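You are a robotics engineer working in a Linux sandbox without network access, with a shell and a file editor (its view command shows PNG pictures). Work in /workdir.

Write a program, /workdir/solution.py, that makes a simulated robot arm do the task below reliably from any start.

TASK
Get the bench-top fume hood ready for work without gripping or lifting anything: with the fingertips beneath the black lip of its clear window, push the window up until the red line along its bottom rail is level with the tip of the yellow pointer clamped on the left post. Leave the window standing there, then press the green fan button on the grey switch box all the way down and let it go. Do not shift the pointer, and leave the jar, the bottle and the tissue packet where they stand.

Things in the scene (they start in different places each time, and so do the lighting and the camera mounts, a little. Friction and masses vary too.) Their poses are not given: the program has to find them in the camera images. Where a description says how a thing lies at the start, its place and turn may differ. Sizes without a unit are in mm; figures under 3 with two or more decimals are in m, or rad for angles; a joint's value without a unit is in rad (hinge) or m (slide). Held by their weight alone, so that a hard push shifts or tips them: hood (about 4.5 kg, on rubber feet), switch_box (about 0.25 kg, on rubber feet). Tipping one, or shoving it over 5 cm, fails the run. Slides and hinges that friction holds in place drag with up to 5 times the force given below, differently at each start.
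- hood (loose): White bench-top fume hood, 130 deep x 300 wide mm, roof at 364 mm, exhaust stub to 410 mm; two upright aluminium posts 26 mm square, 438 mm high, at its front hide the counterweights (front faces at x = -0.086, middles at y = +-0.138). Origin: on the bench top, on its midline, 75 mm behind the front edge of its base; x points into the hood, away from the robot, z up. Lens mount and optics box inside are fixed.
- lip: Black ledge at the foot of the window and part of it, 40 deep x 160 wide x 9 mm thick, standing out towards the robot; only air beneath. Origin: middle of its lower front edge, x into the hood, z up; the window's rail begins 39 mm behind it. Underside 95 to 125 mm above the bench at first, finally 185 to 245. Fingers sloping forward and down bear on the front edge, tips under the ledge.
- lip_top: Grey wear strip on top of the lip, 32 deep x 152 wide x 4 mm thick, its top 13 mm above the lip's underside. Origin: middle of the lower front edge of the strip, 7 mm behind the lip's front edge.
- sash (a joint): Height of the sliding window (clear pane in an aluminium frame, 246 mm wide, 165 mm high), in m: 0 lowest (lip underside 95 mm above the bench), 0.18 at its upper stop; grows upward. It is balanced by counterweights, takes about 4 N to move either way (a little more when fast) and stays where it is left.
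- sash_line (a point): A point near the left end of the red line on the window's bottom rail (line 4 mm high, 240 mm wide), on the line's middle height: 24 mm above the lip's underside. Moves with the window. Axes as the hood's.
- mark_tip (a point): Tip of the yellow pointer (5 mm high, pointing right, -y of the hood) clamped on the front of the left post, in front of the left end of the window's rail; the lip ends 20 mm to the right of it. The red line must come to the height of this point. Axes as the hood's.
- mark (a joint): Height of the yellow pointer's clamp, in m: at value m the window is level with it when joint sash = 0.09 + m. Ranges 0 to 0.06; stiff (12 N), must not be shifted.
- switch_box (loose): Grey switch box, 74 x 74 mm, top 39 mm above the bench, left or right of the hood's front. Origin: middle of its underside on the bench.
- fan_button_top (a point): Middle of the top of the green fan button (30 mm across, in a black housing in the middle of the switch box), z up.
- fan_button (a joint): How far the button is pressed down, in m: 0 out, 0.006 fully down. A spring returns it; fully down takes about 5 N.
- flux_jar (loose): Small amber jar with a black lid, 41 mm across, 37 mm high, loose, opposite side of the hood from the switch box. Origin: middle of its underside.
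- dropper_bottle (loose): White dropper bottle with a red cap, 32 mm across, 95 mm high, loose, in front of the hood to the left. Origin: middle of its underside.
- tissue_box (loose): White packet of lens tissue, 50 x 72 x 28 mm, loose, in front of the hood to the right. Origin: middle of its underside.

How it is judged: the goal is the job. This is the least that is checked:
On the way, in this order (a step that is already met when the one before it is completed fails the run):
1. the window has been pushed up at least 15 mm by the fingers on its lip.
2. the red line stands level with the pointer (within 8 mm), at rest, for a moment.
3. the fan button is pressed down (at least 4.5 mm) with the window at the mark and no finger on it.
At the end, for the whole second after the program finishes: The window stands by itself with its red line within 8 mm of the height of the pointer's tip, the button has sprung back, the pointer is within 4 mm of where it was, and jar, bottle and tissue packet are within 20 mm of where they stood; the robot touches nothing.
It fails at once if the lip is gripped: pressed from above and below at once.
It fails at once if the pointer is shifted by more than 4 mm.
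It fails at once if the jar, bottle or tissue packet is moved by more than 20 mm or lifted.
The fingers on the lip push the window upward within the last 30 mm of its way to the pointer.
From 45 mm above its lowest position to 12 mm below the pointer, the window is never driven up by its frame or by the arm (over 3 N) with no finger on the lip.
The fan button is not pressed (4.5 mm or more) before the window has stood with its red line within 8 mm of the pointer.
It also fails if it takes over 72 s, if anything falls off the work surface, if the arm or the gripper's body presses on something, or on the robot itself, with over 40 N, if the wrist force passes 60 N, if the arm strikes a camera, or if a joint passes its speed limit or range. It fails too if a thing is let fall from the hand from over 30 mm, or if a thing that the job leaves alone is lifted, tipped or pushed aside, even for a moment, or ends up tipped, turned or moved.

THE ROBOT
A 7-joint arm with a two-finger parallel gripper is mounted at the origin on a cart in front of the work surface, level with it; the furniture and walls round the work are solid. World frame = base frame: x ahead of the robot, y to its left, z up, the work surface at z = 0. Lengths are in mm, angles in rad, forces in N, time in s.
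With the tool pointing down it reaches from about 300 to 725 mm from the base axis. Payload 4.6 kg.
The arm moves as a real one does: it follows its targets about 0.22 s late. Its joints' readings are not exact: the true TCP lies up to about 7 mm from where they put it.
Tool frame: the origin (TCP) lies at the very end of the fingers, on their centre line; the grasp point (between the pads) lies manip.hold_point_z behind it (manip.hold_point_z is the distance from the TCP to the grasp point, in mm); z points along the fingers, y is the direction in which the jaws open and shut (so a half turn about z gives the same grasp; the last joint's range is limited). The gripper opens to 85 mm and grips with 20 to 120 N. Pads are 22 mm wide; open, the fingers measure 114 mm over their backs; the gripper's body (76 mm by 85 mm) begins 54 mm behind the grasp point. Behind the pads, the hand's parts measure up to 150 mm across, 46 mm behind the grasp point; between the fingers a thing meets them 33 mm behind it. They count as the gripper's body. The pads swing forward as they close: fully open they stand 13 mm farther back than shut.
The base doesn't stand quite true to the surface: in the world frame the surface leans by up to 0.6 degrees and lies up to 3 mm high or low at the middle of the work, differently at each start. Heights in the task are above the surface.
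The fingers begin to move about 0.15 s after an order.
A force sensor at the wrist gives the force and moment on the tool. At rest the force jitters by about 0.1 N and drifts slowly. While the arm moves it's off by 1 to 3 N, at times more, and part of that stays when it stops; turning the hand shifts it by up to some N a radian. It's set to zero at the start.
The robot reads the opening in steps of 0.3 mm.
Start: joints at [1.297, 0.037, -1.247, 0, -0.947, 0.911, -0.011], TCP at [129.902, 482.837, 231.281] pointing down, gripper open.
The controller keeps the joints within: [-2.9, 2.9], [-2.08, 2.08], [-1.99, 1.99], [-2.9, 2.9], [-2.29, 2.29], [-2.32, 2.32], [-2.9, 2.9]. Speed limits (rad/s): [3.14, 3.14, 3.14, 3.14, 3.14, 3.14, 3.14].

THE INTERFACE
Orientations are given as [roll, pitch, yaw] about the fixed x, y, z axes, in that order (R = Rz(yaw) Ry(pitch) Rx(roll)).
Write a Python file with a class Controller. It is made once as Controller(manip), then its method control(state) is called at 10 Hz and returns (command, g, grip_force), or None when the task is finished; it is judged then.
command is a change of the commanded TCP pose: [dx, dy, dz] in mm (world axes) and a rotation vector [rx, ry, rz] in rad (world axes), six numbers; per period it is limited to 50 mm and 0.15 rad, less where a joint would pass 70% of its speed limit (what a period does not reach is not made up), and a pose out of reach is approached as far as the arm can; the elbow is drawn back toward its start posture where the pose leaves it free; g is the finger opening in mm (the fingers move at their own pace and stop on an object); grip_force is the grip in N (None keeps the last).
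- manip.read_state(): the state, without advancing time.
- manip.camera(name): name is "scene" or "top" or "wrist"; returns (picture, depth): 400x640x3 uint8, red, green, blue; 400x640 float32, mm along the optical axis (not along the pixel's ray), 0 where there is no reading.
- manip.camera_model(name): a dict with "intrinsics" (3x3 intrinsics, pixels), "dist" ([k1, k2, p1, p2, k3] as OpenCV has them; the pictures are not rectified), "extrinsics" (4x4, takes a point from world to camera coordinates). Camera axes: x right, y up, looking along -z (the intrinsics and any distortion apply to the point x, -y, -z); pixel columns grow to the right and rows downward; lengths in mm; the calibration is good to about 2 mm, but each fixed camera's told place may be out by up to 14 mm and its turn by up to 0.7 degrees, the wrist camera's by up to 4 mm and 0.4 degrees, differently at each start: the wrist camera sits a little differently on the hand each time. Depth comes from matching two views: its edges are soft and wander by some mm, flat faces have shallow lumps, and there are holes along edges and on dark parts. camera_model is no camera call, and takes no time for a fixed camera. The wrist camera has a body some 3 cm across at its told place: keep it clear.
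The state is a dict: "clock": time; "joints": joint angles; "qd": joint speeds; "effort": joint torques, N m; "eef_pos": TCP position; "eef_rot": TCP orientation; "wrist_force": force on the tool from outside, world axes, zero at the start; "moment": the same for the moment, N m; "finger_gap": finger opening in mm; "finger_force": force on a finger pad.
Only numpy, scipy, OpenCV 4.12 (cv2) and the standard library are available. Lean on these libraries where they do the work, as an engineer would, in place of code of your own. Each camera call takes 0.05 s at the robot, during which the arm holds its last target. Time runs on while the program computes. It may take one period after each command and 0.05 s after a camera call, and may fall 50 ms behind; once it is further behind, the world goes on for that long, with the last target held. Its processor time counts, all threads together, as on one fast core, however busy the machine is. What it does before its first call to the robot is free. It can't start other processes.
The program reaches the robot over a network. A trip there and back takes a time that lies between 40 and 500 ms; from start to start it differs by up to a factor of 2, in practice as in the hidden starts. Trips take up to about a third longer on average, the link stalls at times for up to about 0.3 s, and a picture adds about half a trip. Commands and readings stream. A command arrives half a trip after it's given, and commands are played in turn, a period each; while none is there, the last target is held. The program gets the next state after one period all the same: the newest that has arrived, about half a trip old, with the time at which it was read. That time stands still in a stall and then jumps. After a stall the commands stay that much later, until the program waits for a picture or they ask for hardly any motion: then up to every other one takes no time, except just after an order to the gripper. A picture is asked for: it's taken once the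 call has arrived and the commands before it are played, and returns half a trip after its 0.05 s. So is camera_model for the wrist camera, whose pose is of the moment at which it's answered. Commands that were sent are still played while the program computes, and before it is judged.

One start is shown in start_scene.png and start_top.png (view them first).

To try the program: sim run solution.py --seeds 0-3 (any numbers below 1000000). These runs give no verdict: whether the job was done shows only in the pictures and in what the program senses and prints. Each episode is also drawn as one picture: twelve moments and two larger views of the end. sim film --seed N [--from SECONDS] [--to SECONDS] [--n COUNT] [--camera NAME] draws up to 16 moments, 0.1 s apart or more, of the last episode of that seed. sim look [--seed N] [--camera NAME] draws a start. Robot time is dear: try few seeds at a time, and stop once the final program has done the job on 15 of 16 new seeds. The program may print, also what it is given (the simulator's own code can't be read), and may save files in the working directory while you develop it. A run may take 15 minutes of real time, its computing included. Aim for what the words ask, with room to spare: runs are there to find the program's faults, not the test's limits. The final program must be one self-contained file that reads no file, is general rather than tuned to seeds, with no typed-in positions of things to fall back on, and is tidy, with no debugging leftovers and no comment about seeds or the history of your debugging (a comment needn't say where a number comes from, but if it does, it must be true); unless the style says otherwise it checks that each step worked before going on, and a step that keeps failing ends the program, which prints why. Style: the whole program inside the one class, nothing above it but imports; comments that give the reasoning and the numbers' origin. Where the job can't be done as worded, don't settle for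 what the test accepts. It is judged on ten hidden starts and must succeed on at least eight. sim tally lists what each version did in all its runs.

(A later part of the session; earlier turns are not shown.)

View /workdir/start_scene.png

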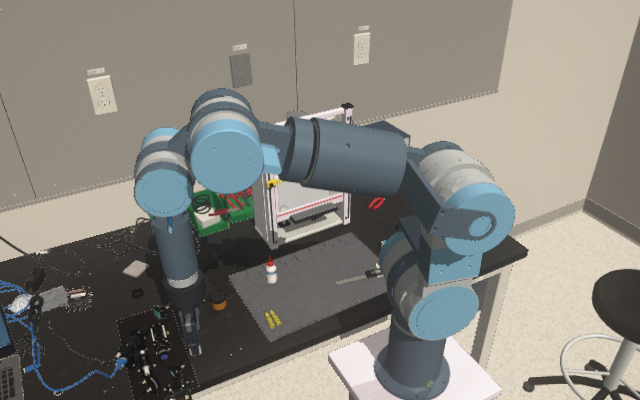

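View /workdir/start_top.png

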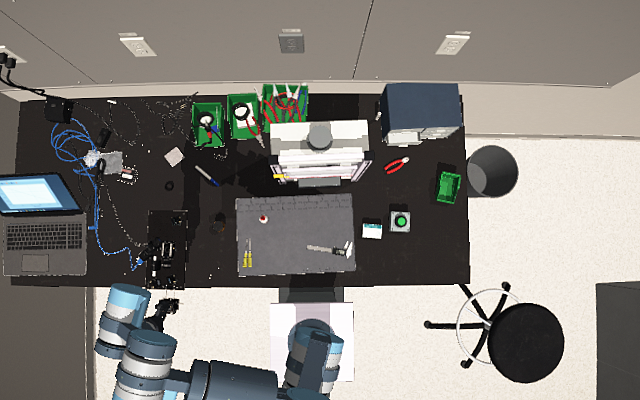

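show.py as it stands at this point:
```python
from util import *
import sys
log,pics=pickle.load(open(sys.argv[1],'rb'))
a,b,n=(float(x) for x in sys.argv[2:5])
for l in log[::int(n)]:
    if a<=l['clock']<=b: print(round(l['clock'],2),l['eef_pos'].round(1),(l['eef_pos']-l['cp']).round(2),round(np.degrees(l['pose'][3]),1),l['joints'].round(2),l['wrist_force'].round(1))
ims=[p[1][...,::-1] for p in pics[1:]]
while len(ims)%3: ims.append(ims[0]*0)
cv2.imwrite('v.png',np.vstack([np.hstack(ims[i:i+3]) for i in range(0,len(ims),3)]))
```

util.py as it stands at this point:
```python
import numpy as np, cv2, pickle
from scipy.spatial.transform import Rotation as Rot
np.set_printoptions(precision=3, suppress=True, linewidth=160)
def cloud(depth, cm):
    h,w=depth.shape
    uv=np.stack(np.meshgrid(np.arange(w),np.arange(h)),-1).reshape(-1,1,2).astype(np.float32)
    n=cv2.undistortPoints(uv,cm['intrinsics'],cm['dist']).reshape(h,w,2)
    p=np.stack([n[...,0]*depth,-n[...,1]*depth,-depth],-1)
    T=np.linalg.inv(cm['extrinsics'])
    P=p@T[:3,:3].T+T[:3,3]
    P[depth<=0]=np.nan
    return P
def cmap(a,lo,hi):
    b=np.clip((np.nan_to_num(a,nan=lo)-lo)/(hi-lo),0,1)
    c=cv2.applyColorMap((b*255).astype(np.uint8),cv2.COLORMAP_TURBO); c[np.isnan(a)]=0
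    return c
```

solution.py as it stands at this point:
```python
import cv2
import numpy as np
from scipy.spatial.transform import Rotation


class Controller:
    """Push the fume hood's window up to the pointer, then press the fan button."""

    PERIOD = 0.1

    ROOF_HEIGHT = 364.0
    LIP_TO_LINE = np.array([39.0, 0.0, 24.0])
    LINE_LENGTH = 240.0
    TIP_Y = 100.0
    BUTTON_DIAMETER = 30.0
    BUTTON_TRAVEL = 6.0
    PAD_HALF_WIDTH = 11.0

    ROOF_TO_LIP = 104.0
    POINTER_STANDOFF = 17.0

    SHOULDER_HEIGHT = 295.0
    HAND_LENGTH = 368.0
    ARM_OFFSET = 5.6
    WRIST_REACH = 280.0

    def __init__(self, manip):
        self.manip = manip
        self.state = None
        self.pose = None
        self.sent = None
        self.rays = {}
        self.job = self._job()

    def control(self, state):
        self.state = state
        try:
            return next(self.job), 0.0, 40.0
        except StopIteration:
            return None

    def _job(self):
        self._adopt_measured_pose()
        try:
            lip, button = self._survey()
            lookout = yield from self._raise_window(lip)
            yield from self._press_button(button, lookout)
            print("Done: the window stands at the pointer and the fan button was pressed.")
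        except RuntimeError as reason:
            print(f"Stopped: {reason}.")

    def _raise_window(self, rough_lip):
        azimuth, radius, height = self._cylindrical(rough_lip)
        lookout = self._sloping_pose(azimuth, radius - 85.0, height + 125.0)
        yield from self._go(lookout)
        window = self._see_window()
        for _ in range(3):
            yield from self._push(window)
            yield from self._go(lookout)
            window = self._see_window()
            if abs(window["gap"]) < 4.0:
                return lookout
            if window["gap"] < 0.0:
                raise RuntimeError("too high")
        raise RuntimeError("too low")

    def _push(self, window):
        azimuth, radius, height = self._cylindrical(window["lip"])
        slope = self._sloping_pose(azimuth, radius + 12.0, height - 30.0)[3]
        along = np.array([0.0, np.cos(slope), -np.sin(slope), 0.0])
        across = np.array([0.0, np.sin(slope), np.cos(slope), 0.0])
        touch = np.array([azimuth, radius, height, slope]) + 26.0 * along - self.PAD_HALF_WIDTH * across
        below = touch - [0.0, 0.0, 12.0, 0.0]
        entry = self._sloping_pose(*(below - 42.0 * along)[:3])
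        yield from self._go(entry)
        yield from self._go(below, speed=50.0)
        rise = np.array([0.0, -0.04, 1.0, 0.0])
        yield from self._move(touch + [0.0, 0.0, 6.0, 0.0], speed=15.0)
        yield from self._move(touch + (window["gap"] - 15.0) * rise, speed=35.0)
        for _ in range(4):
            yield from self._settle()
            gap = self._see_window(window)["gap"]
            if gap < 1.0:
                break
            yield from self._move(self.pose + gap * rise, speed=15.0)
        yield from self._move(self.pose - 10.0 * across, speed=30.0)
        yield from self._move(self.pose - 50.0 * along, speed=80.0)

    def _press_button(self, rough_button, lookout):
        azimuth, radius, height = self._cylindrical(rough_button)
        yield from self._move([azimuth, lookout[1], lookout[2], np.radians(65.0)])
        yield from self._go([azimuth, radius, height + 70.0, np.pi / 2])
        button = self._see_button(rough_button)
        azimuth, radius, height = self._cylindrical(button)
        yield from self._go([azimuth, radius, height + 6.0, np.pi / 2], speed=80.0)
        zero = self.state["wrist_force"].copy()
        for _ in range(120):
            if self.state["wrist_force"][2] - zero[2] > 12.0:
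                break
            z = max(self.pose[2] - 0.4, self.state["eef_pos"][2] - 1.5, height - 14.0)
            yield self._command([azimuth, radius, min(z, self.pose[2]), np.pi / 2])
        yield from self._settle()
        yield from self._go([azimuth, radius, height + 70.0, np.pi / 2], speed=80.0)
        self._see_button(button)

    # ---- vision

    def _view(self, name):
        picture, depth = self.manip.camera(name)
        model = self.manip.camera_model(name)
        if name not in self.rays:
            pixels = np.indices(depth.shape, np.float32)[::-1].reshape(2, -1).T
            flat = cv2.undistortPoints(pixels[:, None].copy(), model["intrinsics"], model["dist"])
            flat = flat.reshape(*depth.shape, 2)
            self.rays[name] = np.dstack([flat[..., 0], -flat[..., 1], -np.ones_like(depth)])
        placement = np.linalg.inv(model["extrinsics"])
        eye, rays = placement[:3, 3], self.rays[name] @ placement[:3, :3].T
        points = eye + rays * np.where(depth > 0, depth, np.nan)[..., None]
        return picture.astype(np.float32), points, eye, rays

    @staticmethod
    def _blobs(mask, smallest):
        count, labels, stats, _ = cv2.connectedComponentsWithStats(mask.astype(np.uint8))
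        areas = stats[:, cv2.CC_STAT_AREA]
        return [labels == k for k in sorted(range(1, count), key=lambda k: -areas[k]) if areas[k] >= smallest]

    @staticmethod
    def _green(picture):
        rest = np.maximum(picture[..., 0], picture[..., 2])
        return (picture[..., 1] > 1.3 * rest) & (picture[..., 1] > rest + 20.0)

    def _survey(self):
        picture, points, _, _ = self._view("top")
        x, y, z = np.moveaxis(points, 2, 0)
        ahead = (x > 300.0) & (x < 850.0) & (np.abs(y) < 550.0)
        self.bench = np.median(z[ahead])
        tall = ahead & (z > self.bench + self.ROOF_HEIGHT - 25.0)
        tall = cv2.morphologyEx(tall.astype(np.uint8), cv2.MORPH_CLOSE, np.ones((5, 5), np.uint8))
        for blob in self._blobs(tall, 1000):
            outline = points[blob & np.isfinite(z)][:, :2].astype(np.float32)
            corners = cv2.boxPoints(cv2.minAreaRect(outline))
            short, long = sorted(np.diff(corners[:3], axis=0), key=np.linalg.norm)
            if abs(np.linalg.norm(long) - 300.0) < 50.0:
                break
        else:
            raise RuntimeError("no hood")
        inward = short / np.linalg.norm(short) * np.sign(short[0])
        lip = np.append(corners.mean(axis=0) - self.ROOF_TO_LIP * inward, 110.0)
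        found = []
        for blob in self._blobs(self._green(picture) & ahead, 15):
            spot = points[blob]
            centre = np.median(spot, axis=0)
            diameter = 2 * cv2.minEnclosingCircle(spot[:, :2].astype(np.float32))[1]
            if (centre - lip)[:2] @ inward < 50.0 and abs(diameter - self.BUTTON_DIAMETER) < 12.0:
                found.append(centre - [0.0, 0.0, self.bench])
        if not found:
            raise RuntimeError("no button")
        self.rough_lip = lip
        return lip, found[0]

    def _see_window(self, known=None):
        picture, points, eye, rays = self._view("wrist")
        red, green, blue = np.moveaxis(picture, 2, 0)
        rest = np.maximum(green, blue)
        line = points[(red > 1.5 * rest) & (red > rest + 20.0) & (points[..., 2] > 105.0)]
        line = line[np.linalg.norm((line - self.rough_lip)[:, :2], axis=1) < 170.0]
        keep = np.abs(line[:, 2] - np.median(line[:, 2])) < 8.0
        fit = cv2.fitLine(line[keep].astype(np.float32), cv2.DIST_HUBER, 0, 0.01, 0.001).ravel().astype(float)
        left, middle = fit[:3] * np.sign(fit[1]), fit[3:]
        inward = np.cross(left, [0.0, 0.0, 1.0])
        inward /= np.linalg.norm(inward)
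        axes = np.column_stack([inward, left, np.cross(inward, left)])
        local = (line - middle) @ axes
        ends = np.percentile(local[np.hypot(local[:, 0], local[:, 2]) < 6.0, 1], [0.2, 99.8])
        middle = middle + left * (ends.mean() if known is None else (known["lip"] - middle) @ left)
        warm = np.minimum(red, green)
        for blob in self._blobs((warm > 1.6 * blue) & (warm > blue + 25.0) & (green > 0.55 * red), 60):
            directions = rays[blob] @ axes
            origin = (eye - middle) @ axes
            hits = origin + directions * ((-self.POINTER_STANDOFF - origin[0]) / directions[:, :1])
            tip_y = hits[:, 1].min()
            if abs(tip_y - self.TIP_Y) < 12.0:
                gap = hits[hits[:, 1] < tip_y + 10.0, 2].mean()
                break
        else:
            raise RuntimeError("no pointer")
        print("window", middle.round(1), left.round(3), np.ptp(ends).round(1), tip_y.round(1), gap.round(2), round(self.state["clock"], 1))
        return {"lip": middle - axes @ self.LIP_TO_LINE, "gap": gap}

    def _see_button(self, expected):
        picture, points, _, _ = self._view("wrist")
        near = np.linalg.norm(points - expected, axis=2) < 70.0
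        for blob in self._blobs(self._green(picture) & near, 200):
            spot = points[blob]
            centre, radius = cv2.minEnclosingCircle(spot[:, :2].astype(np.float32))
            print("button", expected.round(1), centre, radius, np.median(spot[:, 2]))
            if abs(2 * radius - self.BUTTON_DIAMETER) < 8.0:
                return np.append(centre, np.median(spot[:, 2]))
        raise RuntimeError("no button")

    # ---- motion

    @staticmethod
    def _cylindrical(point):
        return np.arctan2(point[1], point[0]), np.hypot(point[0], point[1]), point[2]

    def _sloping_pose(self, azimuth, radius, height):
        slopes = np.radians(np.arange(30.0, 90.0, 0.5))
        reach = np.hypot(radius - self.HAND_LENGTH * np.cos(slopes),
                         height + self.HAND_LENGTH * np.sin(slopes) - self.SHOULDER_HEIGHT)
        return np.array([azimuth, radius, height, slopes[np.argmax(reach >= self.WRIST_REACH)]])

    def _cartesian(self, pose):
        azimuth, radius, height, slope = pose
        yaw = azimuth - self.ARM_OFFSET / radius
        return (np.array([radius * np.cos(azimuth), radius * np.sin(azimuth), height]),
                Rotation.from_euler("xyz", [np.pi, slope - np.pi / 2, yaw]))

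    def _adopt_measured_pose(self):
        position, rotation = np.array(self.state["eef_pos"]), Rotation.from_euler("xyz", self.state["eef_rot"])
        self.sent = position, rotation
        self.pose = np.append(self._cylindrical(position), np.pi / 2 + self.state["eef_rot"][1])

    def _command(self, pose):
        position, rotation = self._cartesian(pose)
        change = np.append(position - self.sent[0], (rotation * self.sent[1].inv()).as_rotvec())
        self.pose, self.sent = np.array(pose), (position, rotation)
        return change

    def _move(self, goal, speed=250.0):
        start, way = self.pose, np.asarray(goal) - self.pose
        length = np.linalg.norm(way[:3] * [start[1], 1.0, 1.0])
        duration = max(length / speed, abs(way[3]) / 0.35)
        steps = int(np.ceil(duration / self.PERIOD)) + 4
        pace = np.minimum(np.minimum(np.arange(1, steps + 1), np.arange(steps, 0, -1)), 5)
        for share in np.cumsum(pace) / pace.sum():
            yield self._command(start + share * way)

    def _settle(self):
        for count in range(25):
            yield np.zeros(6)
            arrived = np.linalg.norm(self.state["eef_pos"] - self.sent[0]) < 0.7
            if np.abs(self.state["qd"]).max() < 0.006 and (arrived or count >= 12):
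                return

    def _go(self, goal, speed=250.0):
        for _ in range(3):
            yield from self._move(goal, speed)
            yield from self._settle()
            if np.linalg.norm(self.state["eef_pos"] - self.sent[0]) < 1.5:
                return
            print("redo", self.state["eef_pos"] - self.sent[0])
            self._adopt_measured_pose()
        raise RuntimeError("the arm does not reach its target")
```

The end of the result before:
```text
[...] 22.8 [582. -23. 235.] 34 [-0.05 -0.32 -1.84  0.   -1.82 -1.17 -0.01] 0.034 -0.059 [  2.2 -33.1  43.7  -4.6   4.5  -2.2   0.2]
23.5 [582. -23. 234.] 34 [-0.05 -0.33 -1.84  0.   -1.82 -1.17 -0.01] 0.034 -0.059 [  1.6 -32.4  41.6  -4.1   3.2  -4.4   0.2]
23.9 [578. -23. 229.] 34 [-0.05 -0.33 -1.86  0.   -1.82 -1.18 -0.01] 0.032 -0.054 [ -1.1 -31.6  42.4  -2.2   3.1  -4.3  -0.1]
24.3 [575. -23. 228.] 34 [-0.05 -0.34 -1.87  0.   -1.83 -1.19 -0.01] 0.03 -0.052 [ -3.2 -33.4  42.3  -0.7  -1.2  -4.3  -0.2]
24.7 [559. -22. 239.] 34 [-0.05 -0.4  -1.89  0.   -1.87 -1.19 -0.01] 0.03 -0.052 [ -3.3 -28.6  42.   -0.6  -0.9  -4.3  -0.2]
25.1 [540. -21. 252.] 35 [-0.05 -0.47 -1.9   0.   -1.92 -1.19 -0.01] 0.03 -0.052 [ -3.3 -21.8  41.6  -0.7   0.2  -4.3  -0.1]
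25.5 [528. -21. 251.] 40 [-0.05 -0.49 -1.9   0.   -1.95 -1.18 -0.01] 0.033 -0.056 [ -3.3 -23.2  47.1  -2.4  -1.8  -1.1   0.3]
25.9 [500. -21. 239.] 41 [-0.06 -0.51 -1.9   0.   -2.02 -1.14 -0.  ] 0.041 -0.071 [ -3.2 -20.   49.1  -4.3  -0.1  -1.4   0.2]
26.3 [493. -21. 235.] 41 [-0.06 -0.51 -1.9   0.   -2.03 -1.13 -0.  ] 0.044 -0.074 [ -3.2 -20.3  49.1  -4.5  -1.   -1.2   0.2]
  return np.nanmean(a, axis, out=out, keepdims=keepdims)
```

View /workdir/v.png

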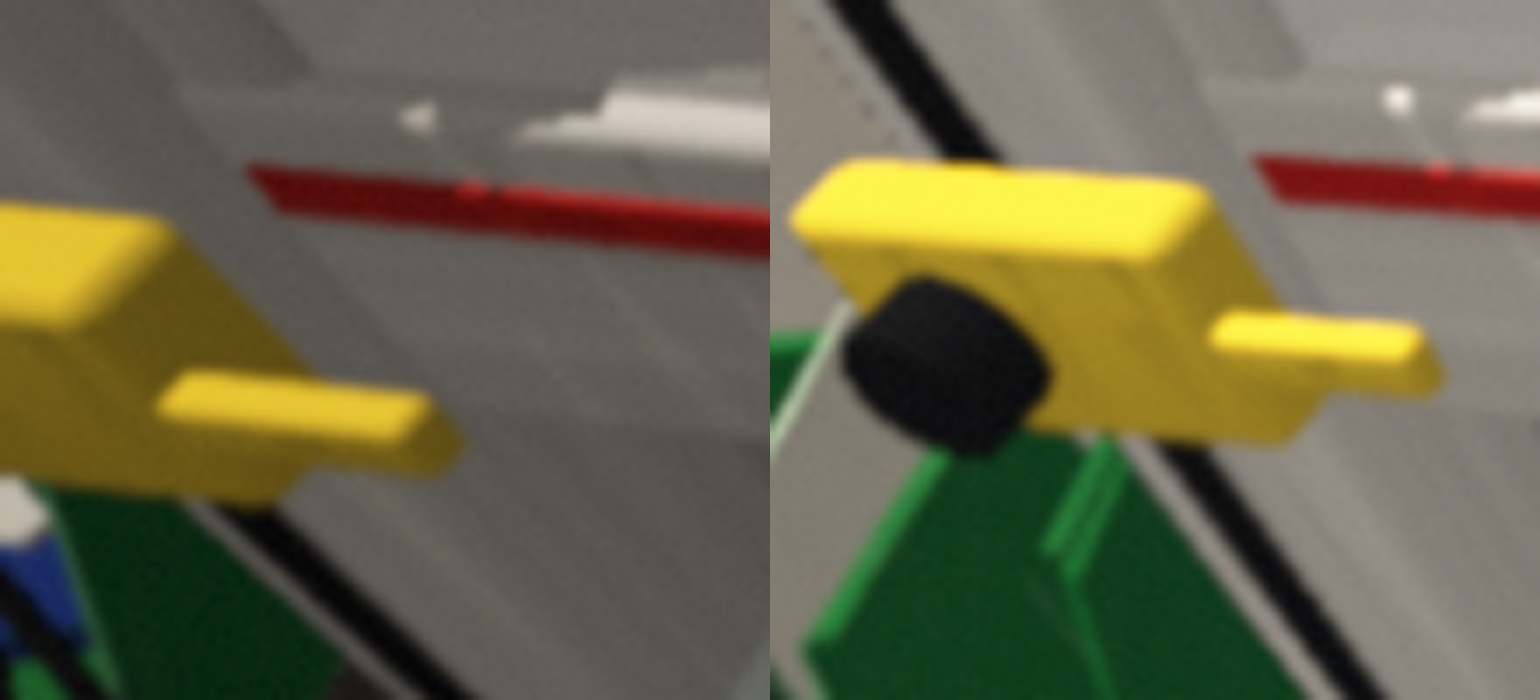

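```bash
cd /workdir; python3 - <<'E'
s=open('solution.py').read()
def rep(a,b):
    global s
    assert s.count(a)==1,a
    s=s.replace(a,b)
rep("POINTER_STANDOFF = 17.0","POINTER_STANDOFF = 15.0")
rep("""            tip_y = hits[:, 1].min()
            if abs(tip_y - self.TIP_Y) < 12.0:
                gap = hits[hits[:, 1] < tip_y + 10.0, 2].mean()
""","""            tip = hits[np.argmax(np.nonzero(blob)[1])]
            tip_y = tip[1]
            if abs(tip_y - self.TIP_Y) < 12.0:
                needle = hits[(hits[:, 1] < tip[1] + 10.0) & (np.abs(hits[:, 2] - tip[2]) < 8.0), 2]
                gap = np.percentile(needle, [2, 98]).mean()
""")
rep("""        return np.array([azimuth, radius, height, slopes[np.argmax(reach >= self.WRIST_REACH)]])""",
"""        usable = (reach >= self.WRIST_REACH) & (height + radius * np.tan(slopes) >= 620.0)
        return np.array([azimuth, radius, height, slopes[np.argmax(usable)]])""")
rep("np.arange(30.0, 90.0, 0.5)","np.arange(33.0, 90.0, 0.05)")
a=s.index("    def _push(self"); b=s.index("    def _press_button")
s=s[:a]+'''    def _finger_pose(self, edge, overlap, clearance=0.0):
        azimuth, radius, height = edge
        slope = np.radians(40.0)
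        for _ in range(3):
            drop = self.PAD_HALF_WIDTH + clearance
            pose = self._sloping_pose(azimuth, radius + overlap * np.cos(slope) - drop * np.sin(slope),
                                      height - overlap * np.sin(slope) - drop * np.cos(slope))
            slope = pose[3]
        return pose

    def _push(self, window):
        edge = np.array(self._cylindrical(window["lip"] + 30.0 * window["left"]))
        yield from self._go(self._finger_pose(edge, -16.0, 10.0))
        yield from self._go(self._finger_pose(edge, 27.0, 10.0), speed=50.0)
        def lifted(rise, back=0.0, clearance=0.0):
            return self._finger_pose(edge + [0.0, 0.0, rise], 27.0 - 0.05 * rise - back, clearance)
        yield from self._move(lifted(5.0), speed=15.0)
        rise = window["gap"] - 12.0
        yield from self._move(lifted(rise), speed=35.0)
        for _ in range(4):
            yield from self._settle()
            gap = self._see_window(window)["gap"]
            if gap < 1.0:
                break
            rise += gap
            yield from self._move(lifted(rise), speed=15.0)
        yield from self._move(lifted(rise, 2.0, 10.0), speed=30.0)
        yield from self._move(lifted(rise, 50.0, 10.0), speed=80.0)

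'''+s[b:]
rep('''"gap": gap}''','''"left": left, "gap": gap}''')
rep("""        for count in range(25):
            yield np.zeros(6)
            arrived = np.linalg.norm(self.state["eef_pos"] - self.sent[0]) < 0.7
            if np.abs(self.state["qd"]).max() < 0.006 and (arrived or count >= 12):
""","""        for count in range(25):
            before = self.state
            yield np.zeros(6)
            still = (self.state["clock"] > before["clock"] + 0.05
                     and np.linalg.norm(self.state["eef_pos"] - before["eef_pos"]) < 0.1)
            if still and (count >= 12 or np.linalg.norm(self.state["eef_pos"] - self.sent[0]) < 0.8):
""")
open('solution.py','w').write(s)
E
cat solution.py wrap.txt > dev.py; sim run dev.py --seeds 1-2
```

```text
seed 1: ran (35.72 s, 0.05 s of it while the program computed)
  peaks (forces smoothed over 0.04 s; joint_speed as a share of its limit): {'wrist_N': 20.51, 'joint_speed': 0.42}
  printed:
    window [629.9  40.2 134.8] [-0.185  0.983 -0.008] 238.7 100.1 105.08 4.0
    window [629.5  40.8 226.7] [-0.186  0.983 -0.007] 232.6 99.2 12.72 13.0
    window [629.5  41.  239.4] [-0.185  0.983 -0.008] 240.4 99.1 0.11 15.0
    window [629.   40.7 240.1] [-0.186  0.983 -0.007] 237.6 100.2 0.24 18.7
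    button [469.2 386.6  58.1] (478.2606506347656, 370.4643859863281) 17.246917724609375 66.18346324818344
    button [478.3 370.5  66.2] (478.10894775390625, 370.6717834472656) 17.381921768188477 66.2901073556094
    Done: the window stands at the pointer and the fan button was pressed.
    data/r_223430392.pkl
seed 2: ran (36.75 s, 0.05 s of it while the program computed)
  peaks (forces smoothed over 0.04 s; joint_speed as a share of its limit): {'wrist_N': 20.51, 'joint_speed': 0.42}
  printed:
    window [603.5  35.9 142.2] [0.163 0.987 0.   ] 239.8 102.1 113.73 4.0
    window [601.6  35.8 242.3] [0.162 0.987 0.004] 222.7 100.3 15.7 13.6
    window [601.5  35.7 258.1] [0.162 0.987 0.004] 225.5 100.1 0.36 16.0
    window [601.2  36.2 258.7] [0.162 0.987 0.002] 238.0 99.7 -1.2 19.7
    button [443.8 390.4  56.2] (431.2393798828125, 387.2012939453125) 17.66400146484375 66.16829094889152
    button [431.2 387.2  66.2] (430.37103271484375, 387.2107849121094) 17.731403350830078 66.38522029651088
    Done: the window stands at the pointer and the fan button was pressed.
    data/r_223430933.pkl
seed 1 drawn, picture: /workdir/pics/film_6_1.png
seed 2 drawn, picture: /workdir/pics/film_6_2.png
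2 run
```

View /workdir/pics/film_6_1.png

```bash
cd /workdir; python3 show.py data/r_223430933.pkl 7 14 3;echo; python3 show.py data/r_223430392.pkl 7 14 3; echo;  python3 show.py data/r_223430392.pkl 26 35 1
cat > a8.py <<'E'
from util import *
import sys
out=[]
for f in sys.argv[1:]:
    log,pics=pickle.load(open(f,'rb')); c,im,d,cm,st=pics[-1]; P=cloud(d,cm)
    g=(im[...,1]>1.3*np.maximum(im[...,0],im[...,2])+10)&(P[...,2]>40)&(np.linalg.norm(P-st['eef_pos'],axis=2)<100); c0=np.nanmedian(P[g],0)
    r=np.linalg.norm(P[...,:2]-c0[:2],axis=2)
    for a in range(0,44,2):
        k=(r>=a)&(r<a+2)&(P[...,2]<90); print(a,np.percentile(P[k][:,2],[10,50,90]).round(1),np.median(im[k],0))
    out.append(cv2.resize(im[120:300,190:390,::-1],None,fx=4,fy=4,interpolation=cv2.INTER_CUBIC))
cv2.imwrite('v2.png',np.hstack(out))
E
python3 a8.py data/r_223430392.pkl data/r_223430933.pkl | head -22
```

View /workdir/v2.png

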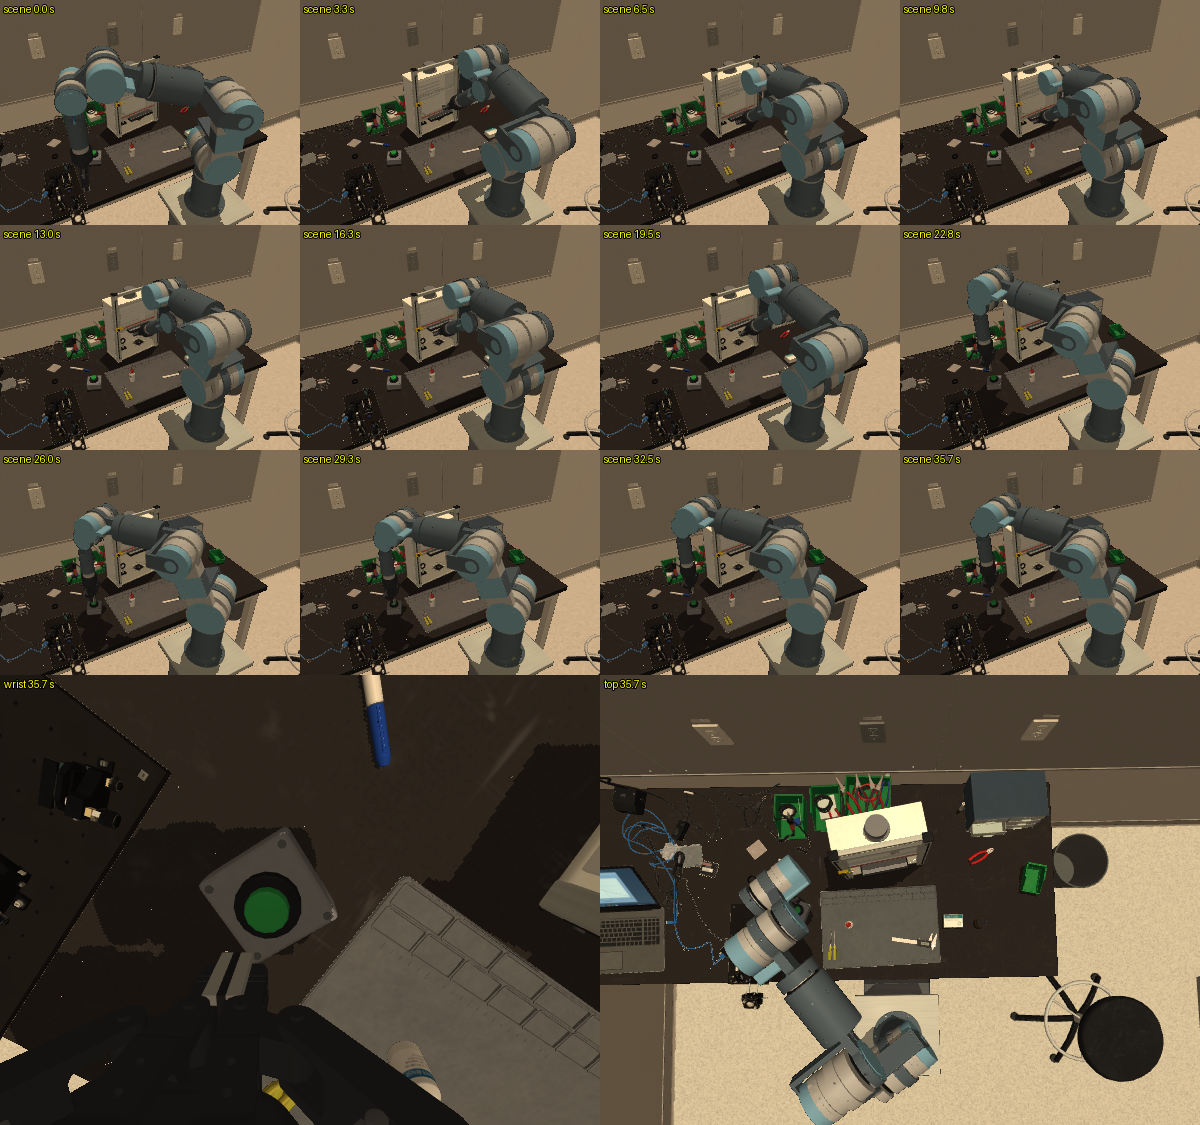

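```text
7.22 [556.8  70.4 102.3] [-14.45  -1.65  14.01] 42.7 [ 0.12 -0.17 -1.96 -0.   -1.7  -1.17  0.  ] [-1.3 -0.5 -0.2]
7.51 [566.6  71.6  93. ] [-8.79 -0.94  8.62] 42.7 [ 0.12 -0.13 -1.95 -0.   -1.67 -1.17  0.  ] [-1.  -0.7 -0.6]
7.81 [573.6  72.5  86.4] [-1.8  -0.06  2.01] 42.7 [ 0.12 -0.1  -1.94 -0.   -1.65 -1.17  0.  ] [-1.6 -0.8 -0.3]
8.11 [575.3  72.7  84.8] [-0.07  0.16  0.39] 42.7 [ 0.12 -0.09 -1.93 -0.   -1.64 -1.17  0.  ] [-1.3 -0.6 -0.1]
8.41 [575.5  72.7  84.7] [-0.35  0.13 -0.51] 42.7 [ 0.12 -0.09 -1.93 -0.   -1.64 -1.17  0.  ] [-1.2 -0.8  0. ]
8.72 [575.6  72.7  84.8] [-1.89 -0.06 -3.41] 42.4 [ 0.12 -0.09 -1.93 -0.   -1.64 -1.17  0.  ] [-1.3 -0.7 -0.3]
9.01 [576.7  72.9  86.6] [-2.88 -0.2  -5.47] 42.1 [ 0.12 -0.09 -1.93 -0.   -1.64 -1.17  0.  ] [-1.7 -0.6 -0.2]
9.32 [578.9  73.1  90.6] [-2.7  -0.19 -5.09] 41.8 [ 0.12 -0.09 -1.93 -0.   -1.64 -1.17  0.  ] [-1.5 -0.8 -0.5]
9.62 [580.8  73.4  94.2] [-1.63 -0.02 -2.94] 41.7 [ 0.12 -0.1  -1.92 -0.   -1.64 -1.17  0.  ] [-1.6 -0.9 -1.2]
9.91 [581.5  73.5  95.9] [-0.91  0.07 -5.4 ] 41.5 [ 0.12 -0.1  -1.92 -0.   -1.64 -1.16  0.  ] [-5.3 -2.7 -4.3]
10.22 [581.7  73.5  98.3] [ -0.57   0.09 -12.76] 40.9 [ 0.12 -0.1  -1.92 -0.   -1.65 -1.16  0.  ] [-6.9 -3.1 -4.6]
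10.52 [581.6  73.5 105.6] [ -0.48   0.09 -15.92] 40.3 [ 0.12 -0.12 -1.92 -0.   -1.66 -1.16  0.  ] [-5.1 -2.9 -5.2]
10.81 [581.8  73.5 115.9] [ -0.19   0.12 -16.13] 39.7 [ 0.12 -0.14 -1.92 -0.   -1.67 -1.16  0.  ] [-5.3 -3.4 -4.9]
11.12 [582.   73.5 126.9] [  0.11   0.14 -15.51] 39.1 [ 0.12 -0.16 -1.92 -0.   -1.68 -1.17  0.  ] [-5.4 -3.8 -4.8]
11.41 [582.   73.5 137.3] [  0.32   0.15 -15.56] 38.4 [ 0.12 -0.18 -1.91 -0.   -1.69 -1.17  0.  ] [-4.  -4.4 -4.6]
11.72 [582.   73.5 148.2] [  0.44   0.17 -15.11] 37.8 [ 0.12 -0.2  -1.91 -0.   -1.7  -1.17  0.  ] [-2.7 -3.3 -4.7]
12.01 [582.   73.5 158.5] [  0.57   0.17 -15.25] 37.2 [ 0.12 -0.22 -1.91 -0.   -1.71 -1.17  0.  ] [-2.  -3.3 -4.7]
12.32 [581.8  73.6 169.2] [  0.47   0.27 -15.05] 36.6 [ 0.12 -0.24 -1.9  -0.   -1.73 -1.17  0.  ] [-1.3 -1.7 -4.8]
12.61 [581.5  73.6 179.2] [  0.36   0.29 -14.77] 36.0 [ 0.12 -0.26 -1.9  -0.   -1.74 -1.16  0.  ] [-1.2 -1.4 -5.1]
12.91 [581.4  73.5 189.5] [ 0.24  0.28 -8.67] 35.8 [ 0.12 -0.27 -1.89 -0.   -1.75 -1.16  0.  ] [-0.9 -0.3 -5.2]
13.21 [581.3  73.5 196.6] [ 0.14  0.27 -1.61] 35.8 [ 0.12 -0.28 -1.89 -0.   -1.75 -1.16  0.  ] [-0.7 -0.6 -4.9]
13.52 [581.2  73.5 198.3] [0.09 0.26 0.1 ] 35.8 [ 0.12 -0.29 -1.89 -0.   -1.76 -1.16  0.  ] [-0.8 -0.5 -4.6]

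7.01 [575.   61.3  92.7] [-12.62  -1.17  12.07] 42.4 [ 0.1  -0.14 -1.95 -0.   -1.62 -1.12  0.  ] [-4.8 -0.4 -2.2]
7.31 [584.9  62.3  83.5] [-6.84 -0.57  6.7 ] 42.4 [ 0.1  -0.09 -1.94 -0.   -1.58 -1.12  0.  ] [-4.8 -0.4 -1.8]
7.61 [590.7  63.   78.1] [-1.04  0.06  1.29] 42.4 [ 0.1  -0.07 -1.92 -0.   -1.57 -1.11  0.  ] [-4.6 -0.1 -2.2]
7.91 [591.8  63.1  77.2] [-0.01  0.17  0.34] 42.4 [ 0.1  -0.06 -1.92 -0.   -1.56 -1.11  0.  ] [-4.4 -0.3 -2.1]
8.21 [591.9  63.1  77.1] [-0.76  0.1  -1.26] 42.3 [ 0.1  -0.06 -1.92 -0.   -1.56 -1.11  0.  ] [-4.7 -0.2 -2.2]
8.51 [592.4  63.1  77.7] [-2.22 -0.07 -4.21] 42.0 [ 0.1  -0.06 -1.92 -0.   -1.56 -1.11  0.  ] [-4.6 -0.4 -2. ]
8.81 [594.4  63.3  81.2] [-2.27 -0.09 -4.56] 41.7 [ 0.1  -0.06 -1.92 -0.   -1.56 -1.11  0.  ] [-4.3 -0.1 -2.2]
9.11 [596.2  63.5  84.9] [-2.11 -0.09 -3.91] 41.5 [ 0.1  -0.07 -1.91 -0.   -1.56 -1.11  0.  ] [-4.5 -0.5 -2.3]
9.41 [597.2  63.6  87.4] [-1.5   0.01 -2.88] 41.4 [ 0.1  -0.07 -1.91 -0.   -1.57 -1.11  0.  ] [-8.2 -0.6 -6. ]
9.71 [597.5  63.7  88.8] [-1.12  0.05 -7.64] 41.0 [ 0.1  -0.07 -1.91 -0.   -1.57 -1.11  0.  ] [-12.6  -1.1  -6.1]
10.01 [597.6  63.7  93.4] [ -0.94   0.07 -13.25] 40.4 [ 0.1  -0.08 -1.91 -0.   -1.57 -1.11  0.  ] [-11.   -1.   -6.6]
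10.31 [597.8  63.7 102.8] [ -0.64   0.08 -13.99] 39.8 [ 0.1  -0.1  -1.91 -0.   -1.58 -1.11  0.  ] [-9.6 -1.2 -6.7]
10.61 [598.   63.7 113.4] [ -0.28   0.1  -13.62] 39.3 [ 0.1  -0.12 -1.91 -0.   -1.59 -1.11  0.  ] [-8.9 -0.8 -7. ]
10.91 [598.2  63.7 124.1] [  0.13   0.14 -13.12] 38.7 [ 0.1  -0.14 -1.91 -0.   -1.61 -1.11  0.  ] [-8.8 -0.7 -6.5]
11.21 [598.4  63.7 134.7] [  0.4    0.15 -12.8 ] 38.1 [ 0.1  -0.16 -1.9  -0.   -1.62 -1.11  0.  ] [-7.3 -0.8 -6.5]
11.51 [598.4  63.8 145.1] [  0.54   0.22 -12.61] 37.5 [ 0.1  -0.18 -1.9  -0.   -1.63 -1.11  0.  ] [-4.6 -1.6 -7.3]
11.81 [598.3  63.8 155.4] [  0.61   0.29 -12.5 ] 36.9 [ 0.1  -0.2  -1.9  -0.   -1.64 -1.11  0.  ] [-3.8 -1.  -7.1]
12.11 [597.9  63.8 165.3] [  0.35   0.31 -12.14] 36.4 [ 0.1  -0.22 -1.9  -0.   -1.65 -1.11  0.  ] [-3.5 -0.8 -7.5]
12.41 [597.7  63.8 175.1] [ 0.21  0.29 -6.49] 36.1 [ 0.1  -0.23 -1.89 -0.   -1.66 -1.11  0.  ] [-3.8 -0.8 -6.5]
12.71 [597.7  63.8 180.7] [ 0.13  0.29 -0.8 ] 36.1 [ 0.1  -0.24 -1.89 -0.   -1.67 -1.11  0.  ] [-3.8 -0.7 -6. ]
13.01 [597.6  63.8 181.7] [ 0.08  0.28 -0.14] 36.1 [ 0.1  -0.25 -1.89 -0.   -1.67 -1.11  0.  ] [-3.8 -0.6 -6.5]
13.54 [597.6  63.7 182. ] [ 0.12  0.2  -2.54] 36.0 [ 0.1  -0.25 -1.89 -0.   -1.67 -1.11  0.  ] [-3.7  0.2 -6.6]
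13.84 [597.5  63.7 183.9] [ 0.13  0.19 -5.03] 35.7 [ 0.1  -0.25 -1.89 -0.   -1.67 -1.11  0.  ] [-3.5 -0.  -7.3]

26.05 [478.3 370.7  70.2] [0.05 0.22 1.5 ] 90.0 [ 0.65  0.43 -1.16  0.   -0.82  0.73  0.  ] [-1.4 -0.6  0.3]
26.15 [478.3 370.7  69.9] [0.06 0.22 1.5 ] 90.0 [ 0.65  0.43 -1.16  0.   -0.82  0.74  0.  ] [-1.7 -0.5 -0. ]
26.25 [478.3 370.7  69.6] [0.06 0.23 1.5 ] 90.0 [ 0.65  0.43 -1.16  0.   -0.81  0.74  0.  ] [-1.6 -0.6 -0. ]
26.35 [478.3 370.7  69.3] [0.05 0.21 1.5 ] 90.0 [ 0.65  0.43 -1.16  0.   -0.81  0.74  0.  ] [-1.6 -0.7  0.2]
26.45 [478.3 370.7  68.9] [0.05 0.22 1.5 ] 90.0 [ 0.65  0.43 -1.16  0.   -0.81  0.74  0.  ] [-1.9 -0.7  0.1]
26.55 [478.3 370.7  68.6] [0.04 0.22 1.5 ] 90.0 [ 0.65  0.43 -1.17  0.   -0.8   0.74  0.  ] [-1.9 -0.8  0.2]
26.65 [478.3 370.7  68.3] [0.06 0.21 1.5 ] 90.0 [ 0.65  0.43 -1.17  0.   -0.8   0.75  0.  ] [-1.8 -0.7  0.4]
26.75 [478.4 370.6  68. ] [0.09 0.17 1.5 ] 90.0 [ 0.65  0.43 -1.17 -0.   -0.8   0.75  0.  ] [-1.9 -0.7  0.1]
26.85 [478.4 370.6  67.6] [0.09 0.18 1.5 ] 90.0 [ 0.65  0.42 -1.17 -0.   -0.8   0.75  0.  ] [-1.9 -0.6  0.3]
26.95 [478.4 370.6  67.3] [0.09 0.17 1.5 ] 90.0 [ 0.65  0.42 -1.17 -0.   -0.79  0.75  0.  ] [-1.7 -0.5  0.3]
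27.05 [478.4 370.6  67. ] [0.09 0.17 1.5 ] 90.0 [ 0.65  0.42 -1.18 -0.   -0.79  0.75  0.  ] [-1.9 -0.5  0.4]
27.15 [478.4 370.6  66.7] [0.09 0.18 1.5 ] 90.0 [ 0.65  0.42 -1.18 -0.   -0.79  0.75  0.  ] [-1.8 -0.8  0.2]
27.25 [478.4 370.6  66.3] [0.09 0.17 1.5 ] 90.0 [ 0.65  0.42 -1.18 -0.   -0.79  0.75  0.  ] [-1.9 -0.6  0.3]
27.35 [478.4 370.6  66. ] [0.09 0.18 1.5 ] 90.0 [ 0.65  0.42 -1.18 -0.   -0.78  0.75  0.  ] [-1.9 -0.7  0.5]
27.45 [478.3 370.6  65.7] [0.09 0.17 1.5 ] 90.0 [ 0.65  0.42 -1.18 -0.   -0.78  0.75  0.  ] [-1.6 -0.5 -0.2]
27.55 [478.3 370.6  65.4] [0.09 0.17 1.5 ] 90.0 [ 0.65  0.42 -1.18 -0.   -0.78  0.76  0.  ] [-1.8 -0.7  0.2]
27.65 [478.4 370.6  65.1] [0.1  0.18 1.5 ] 90.0 [ 0.65  0.42 -1.18 -0.   -0.78  0.76  0.  ] [-2.2 -0.8  1.2]
27.75 [478.4 370.6  64.8] [0.1  0.18 1.5 ] 90.0 [ 0.65  0.42 -1.19 -0.   -0.78  0.76  0.  ] [-2.3 -0.6  1.8]
27.85 [478.4 370.6  64.4] [0.1  0.18 1.5 ] 90.0 [ 0.65  0.42 -1.19 -0.   -0.77  0.76  0.  ] [-2.4 -0.5  2. ]
27.95 [478.4 370.6  64.1] [0.1  0.18 1.5 ] 90.0 [ 0.65  0.42 -1.19 -0.   -0.77  0.76  0.  ] [-2.5 -0.7  1.9]
28.05 [478.4 370.6  63.8] [0.11 0.18 1.5 ] 90.0 [ 0.65  0.42 -1.19 -0.   -0.77  0.76  0.  ] [-2.2 -0.5  2.3]
28.15 [478.4 370.7  63.5] [0.11 0.19 1.5 ] 90.0 [ 0.65  0.42 -1.19 -0.   -0.77  0.76  0.  ] [-2.2 -0.3  2.6]
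28.25 [478.4 370.7  63.2] [0.11 0.19 1.5 ] 90.0 [ 0.65  0.42 -1.19 -0.   -0.77  0.76  0.  ] [-2.6 -0.7  2.6]
28.35 [478.4 370.7  62.9] [0.11 0.19 1.5 ] 90.0 [ 0.65  0.42 -1.19 -0.   -0.77  0.76  0.  ] [-2.4 -0.6  2.9]
28.45 [478.4 370.7  62.6] [0.11 0.19 1.5 ] 90.0 [ 0.65  0.42 -1.19 -0.   -0.76  0.76  0.  ] [-2.5 -0.6  3.1]
28.55 [478.4 370.7  62.2] [0.11 0.19 1.5 ] 90.0 [ 0.65  0.42 -1.2  -0.   -0.76  0.76  0.  ] [-2.7 -0.8  3.2]
28.65 [478.4 370.7  61.9] [0.1  0.19 1.5 ] 90.0 [ 0.65  0.42 -1.2  -0.   -0.76  0.76  0.  ] [-2.9 -0.7  3.5]
28.75 [478.4 370.7  61.6] [0.1  0.19 1.5 ] 90.0 [ 0.65  0.42 -1.2  -0.   -0.76  0.76  0.  ] [-2.6 -0.6  3.7]
28.85 [478.4 370.7  61.3] [0.11 0.19 1.5 ] 90.0 [ 0.65  0.42 -1.2  -0.   -0.76  0.76  0.  ] [-2.7 -0.5  3.6]
28.95 [478.4 370.7  61. ] [0.11 0.19 1.5 ] 90.0 [ 0.65  0.42 -1.2  -0.   -0.76  0.76  0.  ] [-2.8 -0.3  4. ]
29.05 [478.4 370.7  60.7] [0.11 0.19 1.5 ] 90.0 [ 0.65  0.42 -1.2  -0.   -0.76  0.76  0.  ] [-2.6 -0.4  3.9]
29.15 [478.4 370.7  60.4] [0.1  0.19 1.5 ] 90.0 [ 0.65  0.42 -1.2  -0.   -0.76  0.76  0.  ] [-2.7 -0.2  4.1]
29.25 [478.4 370.7  60. ] [0.1  0.19 1.5 ] 90.0 [ 0.65  0.42 -1.2  -0.   -0.75  0.76  0.  ] [-3.  -0.3  4.5]
29.35 [478.4 370.7  59.7] [0.11 0.19 1.5 ] 90.0 [ 0.65  0.42 -1.2  -0.   -0.75  0.76  0.  ] [-3.  -0.5  4.5]
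29.45 [478.4 370.6  59.4] [0.1  0.18 1.5 ] 90.0 [ 0.65  0.42 -1.2  -0.   -0.75  0.77  0.  ] [-3.  -0.2  4.9]
29.55 [478.4 370.7  59.1] [0.12 0.21 1.5 ] 90.0 [ 0.65  0.42 -1.2  -0.   -0.75  0.77  0.  ] [-3.8 -0.3  8.3]
29.65 [478.4 370.7  59.1] [0.14 0.23 1.5 ] 90.0 [ 0.65  0.42 -1.21 -0.   -0.75  0.77  0.  ] [-4.8 -0.9 11.1]
29.75 [478.4 370.7  59. ] [0.16 0.25 1.43] 90.0 [ 0.65  0.42 -1.21 -0.   -0.75  0.77  0.  ] [-5.5 -1.5 14.6]
29.85 [478.4 370.7  59. ] [0.19 0.26 1.37] 90.0 [ 0.65  0.42 -1.21 -0.   -0.75  0.77  0.  ] [-6.4 -1.9 17.2]
29.95 [478.5 370.7  58.9] [0.21 0.28 1.35] 90.0 [ 0.65  0.42 -1.21 -0.   -0.75  0.77  0.  ] [-6.8 -2.  18.5]
30.05 [478.5 370.7  58.9] [0.21 0.28 1.34] 90.0 [ 0.65  0.42 -1.21 -0.   -0.75  0.77  0.  ] [-7.4 -2.4 19.5]
30.15 [478.5 370.8  58.9] [0.22 0.29 1.33] 90.0 [ 0.65  0.42 -1.21 -0.   -0.75  0.77  0.  ] [-7.5 -2.3 19.8]
30.25 [478.5 370.7  58.9] [0.22 0.28 1.33] 90.0 [ 0.65  0.42 -1.21 -0.   -0.75  0.77  0.  ] [-7.5 -2.3 19.9]
30.35 [478.5 370.7  58.9] [0.21 0.28 1.33] 90.0 [ 0.65  0.42 -1.21 -0.   -0.75  0.77  0.  ] [-7.3 -2.4 19.9]
30.45 [478.5 370.7  58.9] [0.22 0.28 1.33] 90.0 [ 0.65  0.42 -1.21 -0.   -0.74  0.77  0.  ] [-7.4 -2.3 19.6]
30.55 [478.5 370.7  58.9] [0.21 0.27 1.32] 90.0 [ 0.65  0.42 -1.21 -0.   -0.74  0.77  0.  ] [-7.4 -2.3 20. ]
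30.65 [478.5 370.7  58.9] [0.21 0.28 1.32] 90.0 [ 0.65  0.42 -1.21 -0.   -0.74  0.77  0.  ] [-7.2 -2.3 20.1]
30.75 [478.5 370.7  58.9] [0.21 0.28 1.32] 90.0 [ 0.65  0.42 -1.21 -0.   -0.74  0.77  0.  ] [-7.6 -2.4 19.8]
30.85 [478.5 370.7  58.9] [0.2  0.28 1.32] 90.0 [ 0.65  0.42 -1.21 -0.   -0.74  0.77  0.  ] [-7.5 -2.5 19.9]
30.95 [478.5 370.7  58.9] [0.21 0.28 1.33] 90.0 [ 0.65  0.42 -1.21 -0.   -0.74  0.77  0.  ] [-7.5 -2.3 19.7]
31.05 [478.5 370.7  58.9] [ 0.21  0.29 -0.25] 90.0 [ 0.65  0.42 -1.21 -0.   -0.74  0.77  0.  ] [-7.6 -2.3 19.6]
31.15 [478.5 370.7  58.9] [ 0.21  0.28 -3.39] 90.0 [ 0.65  0.42 -1.21 -0.   -0.74  0.77  0.  ] [-7.5 -2.1 19.8]
31.25 [478.5 370.7  59. ] [ 0.2   0.27 -8.05] 90.0 [ 0.65  0.42 -1.21 -0.   -0.74  0.77  0.  ] [-6.8 -1.9 17.3]
31.35 [478.4 370.6  59.2] [  0.11   0.19 -14.13] 90.0 [ 0.65  0.42 -1.21 -0.   -0.74  0.77  0.  ] [-3.4 -0.2  7.6]
31.45 [478.3 370.6  60.2] [  0.02   0.13 -20.98] 90.0 [ 0.65  0.42 -1.21 -0.   -0.74  0.77  0.  ] [-1.3  1.1  4.3]
31.55 [478.3 370.6  63.5] [  0.06   0.16 -25.48] 90.0 [ 0.65  0.41 -1.21 -0.   -0.74  0.78  0.  ] [-1.6  0.1  2.1]
31.65 [478.1 370.4  68.5] [ -0.2   -0.05 -28.41] 90.0 [ 0.65  0.41 -1.2  -0.   -0.75  0.79  0.  ] [-1.9 -0.7 -0.3]
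31.75 [478.1 370.5  75.1] [ -0.13   0.   -29.65] 90.0 [ 0.65  0.41 -1.19 -0.   -0.75  0.8   0.  ] [-1.9 -0.9  0. ]
31.85 [478.3 370.6  82.6] [  0.06   0.15 -29.98] 90.0 [ 0.65  0.4  -1.18 -0.   -0.75  0.81  0.  ] [-2.1 -0.5  0.3]
31.95 [478.4 370.7  90.4] [  0.13   0.2  -30.09] 90.0 [ 0.65  0.4  -1.17 -0.   -0.76  0.82  0.  ] [-2.1 -0.3 -0.1]
32.05 [478.4 370.7  98.2] [  0.16   0.22 -28.56] 90.0 [ 0.65  0.39 -1.16 -0.   -0.76  0.83  0.  ] [-2.  -0.8 -0.3]
32.15 [478.4 370.7 106. ] [  0.16   0.22 -25.44] 90.0 [ 0.65  0.39 -1.15 -0.   -0.76  0.84  0.  ] [-1.8 -0.8 -0.3]
32.25 [478.4 370.7 113.8] [  0.18   0.24 -20.82] 90.0 [ 0.65  0.39 -1.13 -0.   -0.76  0.86  0.  ] [-2.5 -0.9  0. ]
32.35 [478.5 370.7 120.8] [  0.19   0.25 -15.34] 90.0 [ 0.65  0.38 -1.12 -0.   -0.77  0.87  0.  ] [-2.2 -0.4  0.3]
32.45 [478.4 370.7 126.7] [ 0.19  0.24 -9.52] 90.0 [ 0.65  0.38 -1.11 -0.   -0.77  0.88  0.  ] [-2.1 -0.2 -0. ]
32.55 [478.4 370.7 131. ] [ 0.15  0.23 -5.15] 90.0 [ 0.65  0.38 -1.11 -0.   -0.77  0.89  0.  ] [-2.  -0.6  0.1]
32.65 [478.4 370.7 133.9] [ 0.13  0.2  -2.28] 90.0 [ 0.65  0.38 -1.1  -0.   -0.77  0.89  0.  ] [-1.7 -0.8 -0. ]
32.75 [478.4 370.6 135.3] [ 0.11  0.18 -0.86] 90.0 [ 0.65  0.38 -1.1  -0.   -0.77  0.89  0.  ] [-2.1 -0.8  0.3]
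32.85 [478.3 370.6 135.9] [ 0.02  0.12 -0.29] 90.0 [ 0.65  0.38 -1.1  -0.   -0.77  0.89  0.  ] [-1.9 -0.7  0.1]
32.95 [478.2 370.5 136.1] [-0.07  0.05 -0.06] 90.0 [ 0.65  0.38 -1.1  -0.   -0.77  0.9   0.  ] [-2.  -0.5  0.3]
33.05 [478.1 370.4 136.2] [-0.17 -0.02  0.03] 90.0 [ 0.65  0.38 -1.1  -0.   -0.77  0.9   0.  ] [-1.7 -0.7  0.2]
33.15 [478.  370.4 136.3] [-0.23 -0.08  0.1 ] 90.0 [ 0.65  0.38 -1.1  -0.   -0.77  0.9   0.  ] [-1.9 -0.7  0.2]
33.25 [478.1 370.4 136.4] [-0.16 -0.02  0.2 ] 90.0 [ 0.65  0.38 -1.1  -0.   -0.77  0.9   0.  ] [-1.9 -0.7  0.2]
33.35 [478.3 370.6 136.5] [0.02 0.12 0.32] 90.0 [ 0.65  0.38 -1.1  -0.   -0.77  0.9   0.  ] [-2.  -0.6 -0.1]
33.45 [478.4 370.7 136.6] [0.13 0.2  0.42] 90.0 [ 0.65  0.38 -1.1  -0.   -0.77  0.9   0.  ] [-1.6 -0.6  0.1]
33.55 [478.5 370.7 136.7] [0.22 0.26 0.5 ] 90.0 [ 0.65  0.38 -1.1  -0.   -0.77  0.9   0.  ] [-1.8 -0.3  0.1]
33.65 [478.5 370.8 136.8] [0.28 0.31 0.58] 90.0 [ 0.65  0.38 -1.1  -0.   -0.77  0.9   0.  ] [-2.  -0.5  0.1]
33.75 [478.6 370.8 136.8] [0.35 0.36 0.66] 90.0 [ 0.65  0.38 -1.1  -0.   -0.77  0.9   0.  ] [-2.  -0.5 -0.2]
33.85 [478.5 370.8 136.7] [0.28 0.32 0.55] 90.0 [ 0.65  0.38 -1.1  -0.   -0.77  0.9   0.  ] [-1.5 -0.7  0.1]
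33.95 [478.5 370.7 136.6] [0.2  0.25 0.43] 90.0 [ 0.65  0.38 -1.1  -0.   -0.77  0.9   0.  ] [-1.9 -0.8  0.1]
34.05 [478.4 370.7 136.5] [0.15 0.22 0.34] 90.0 [ 0.65  0.38 -1.1  -0.   -0.77  0.9   0.  ] [-1.9 -0.8  0. ]
34.15 [478.4 370.7 136.5] [0.12 0.2  0.29] 90.0 [ 0.65  0.38 -1.1  -0.   -0.77  0.9   0.  ] [-1.9 -0.6 -0.1]
0 [66.1 66.7 67.4] [ 65. 176.  80.]
2 [65.9 66.9 67.5] [ 64. 176.  80.]
4 [66.2 66.7 67.6] [ 65. 176.  80.]
6 [66.  66.9 67.6] [ 64. 175.  80.]
8 [66.  66.9 67.7] [ 65. 176.  80.]
10 [65.8 66.7 67.5] [ 65. 175.  81.]
12 [59.1 64.6 66.7] [ 59. 156.  73.]
14 [56.5 57.7 64.3] [44.  59.5 43. ]
16 [56.1 57.1 60.7] [43. 44. 41.]
18 [56.  57.  58.3] [42. 44. 41.]
20 [47.8 55.2 56.9] [44. 45. 42.]
22 [44.6 46.5 54.6] [143. 138. 132.]
24 [44.3 45.3 50.8] [149. 144. 137.]
26 [44.3 45.2 47.2] [149. 144. 137.]
28 [44.2 45.1 46.2] [149. 144. 137.]
30 [44.1 45.  45.9] [149. 144. 137.]
32 [43.9 44.9 45.8] [149. 144. 137.]
34 [42.1 44.6 45.6] [148. 143. 136.]
36 [13.4 43.7 45.6] [142. 137. 130.]
38 [ 6.2 42.7 45.6] [130. 125. 119.]
40 [ 5.7 34.7 45.6] [105. 102.  97.]
42 [ 5.4 17.6 45.4] [93. 84. 77.]
```

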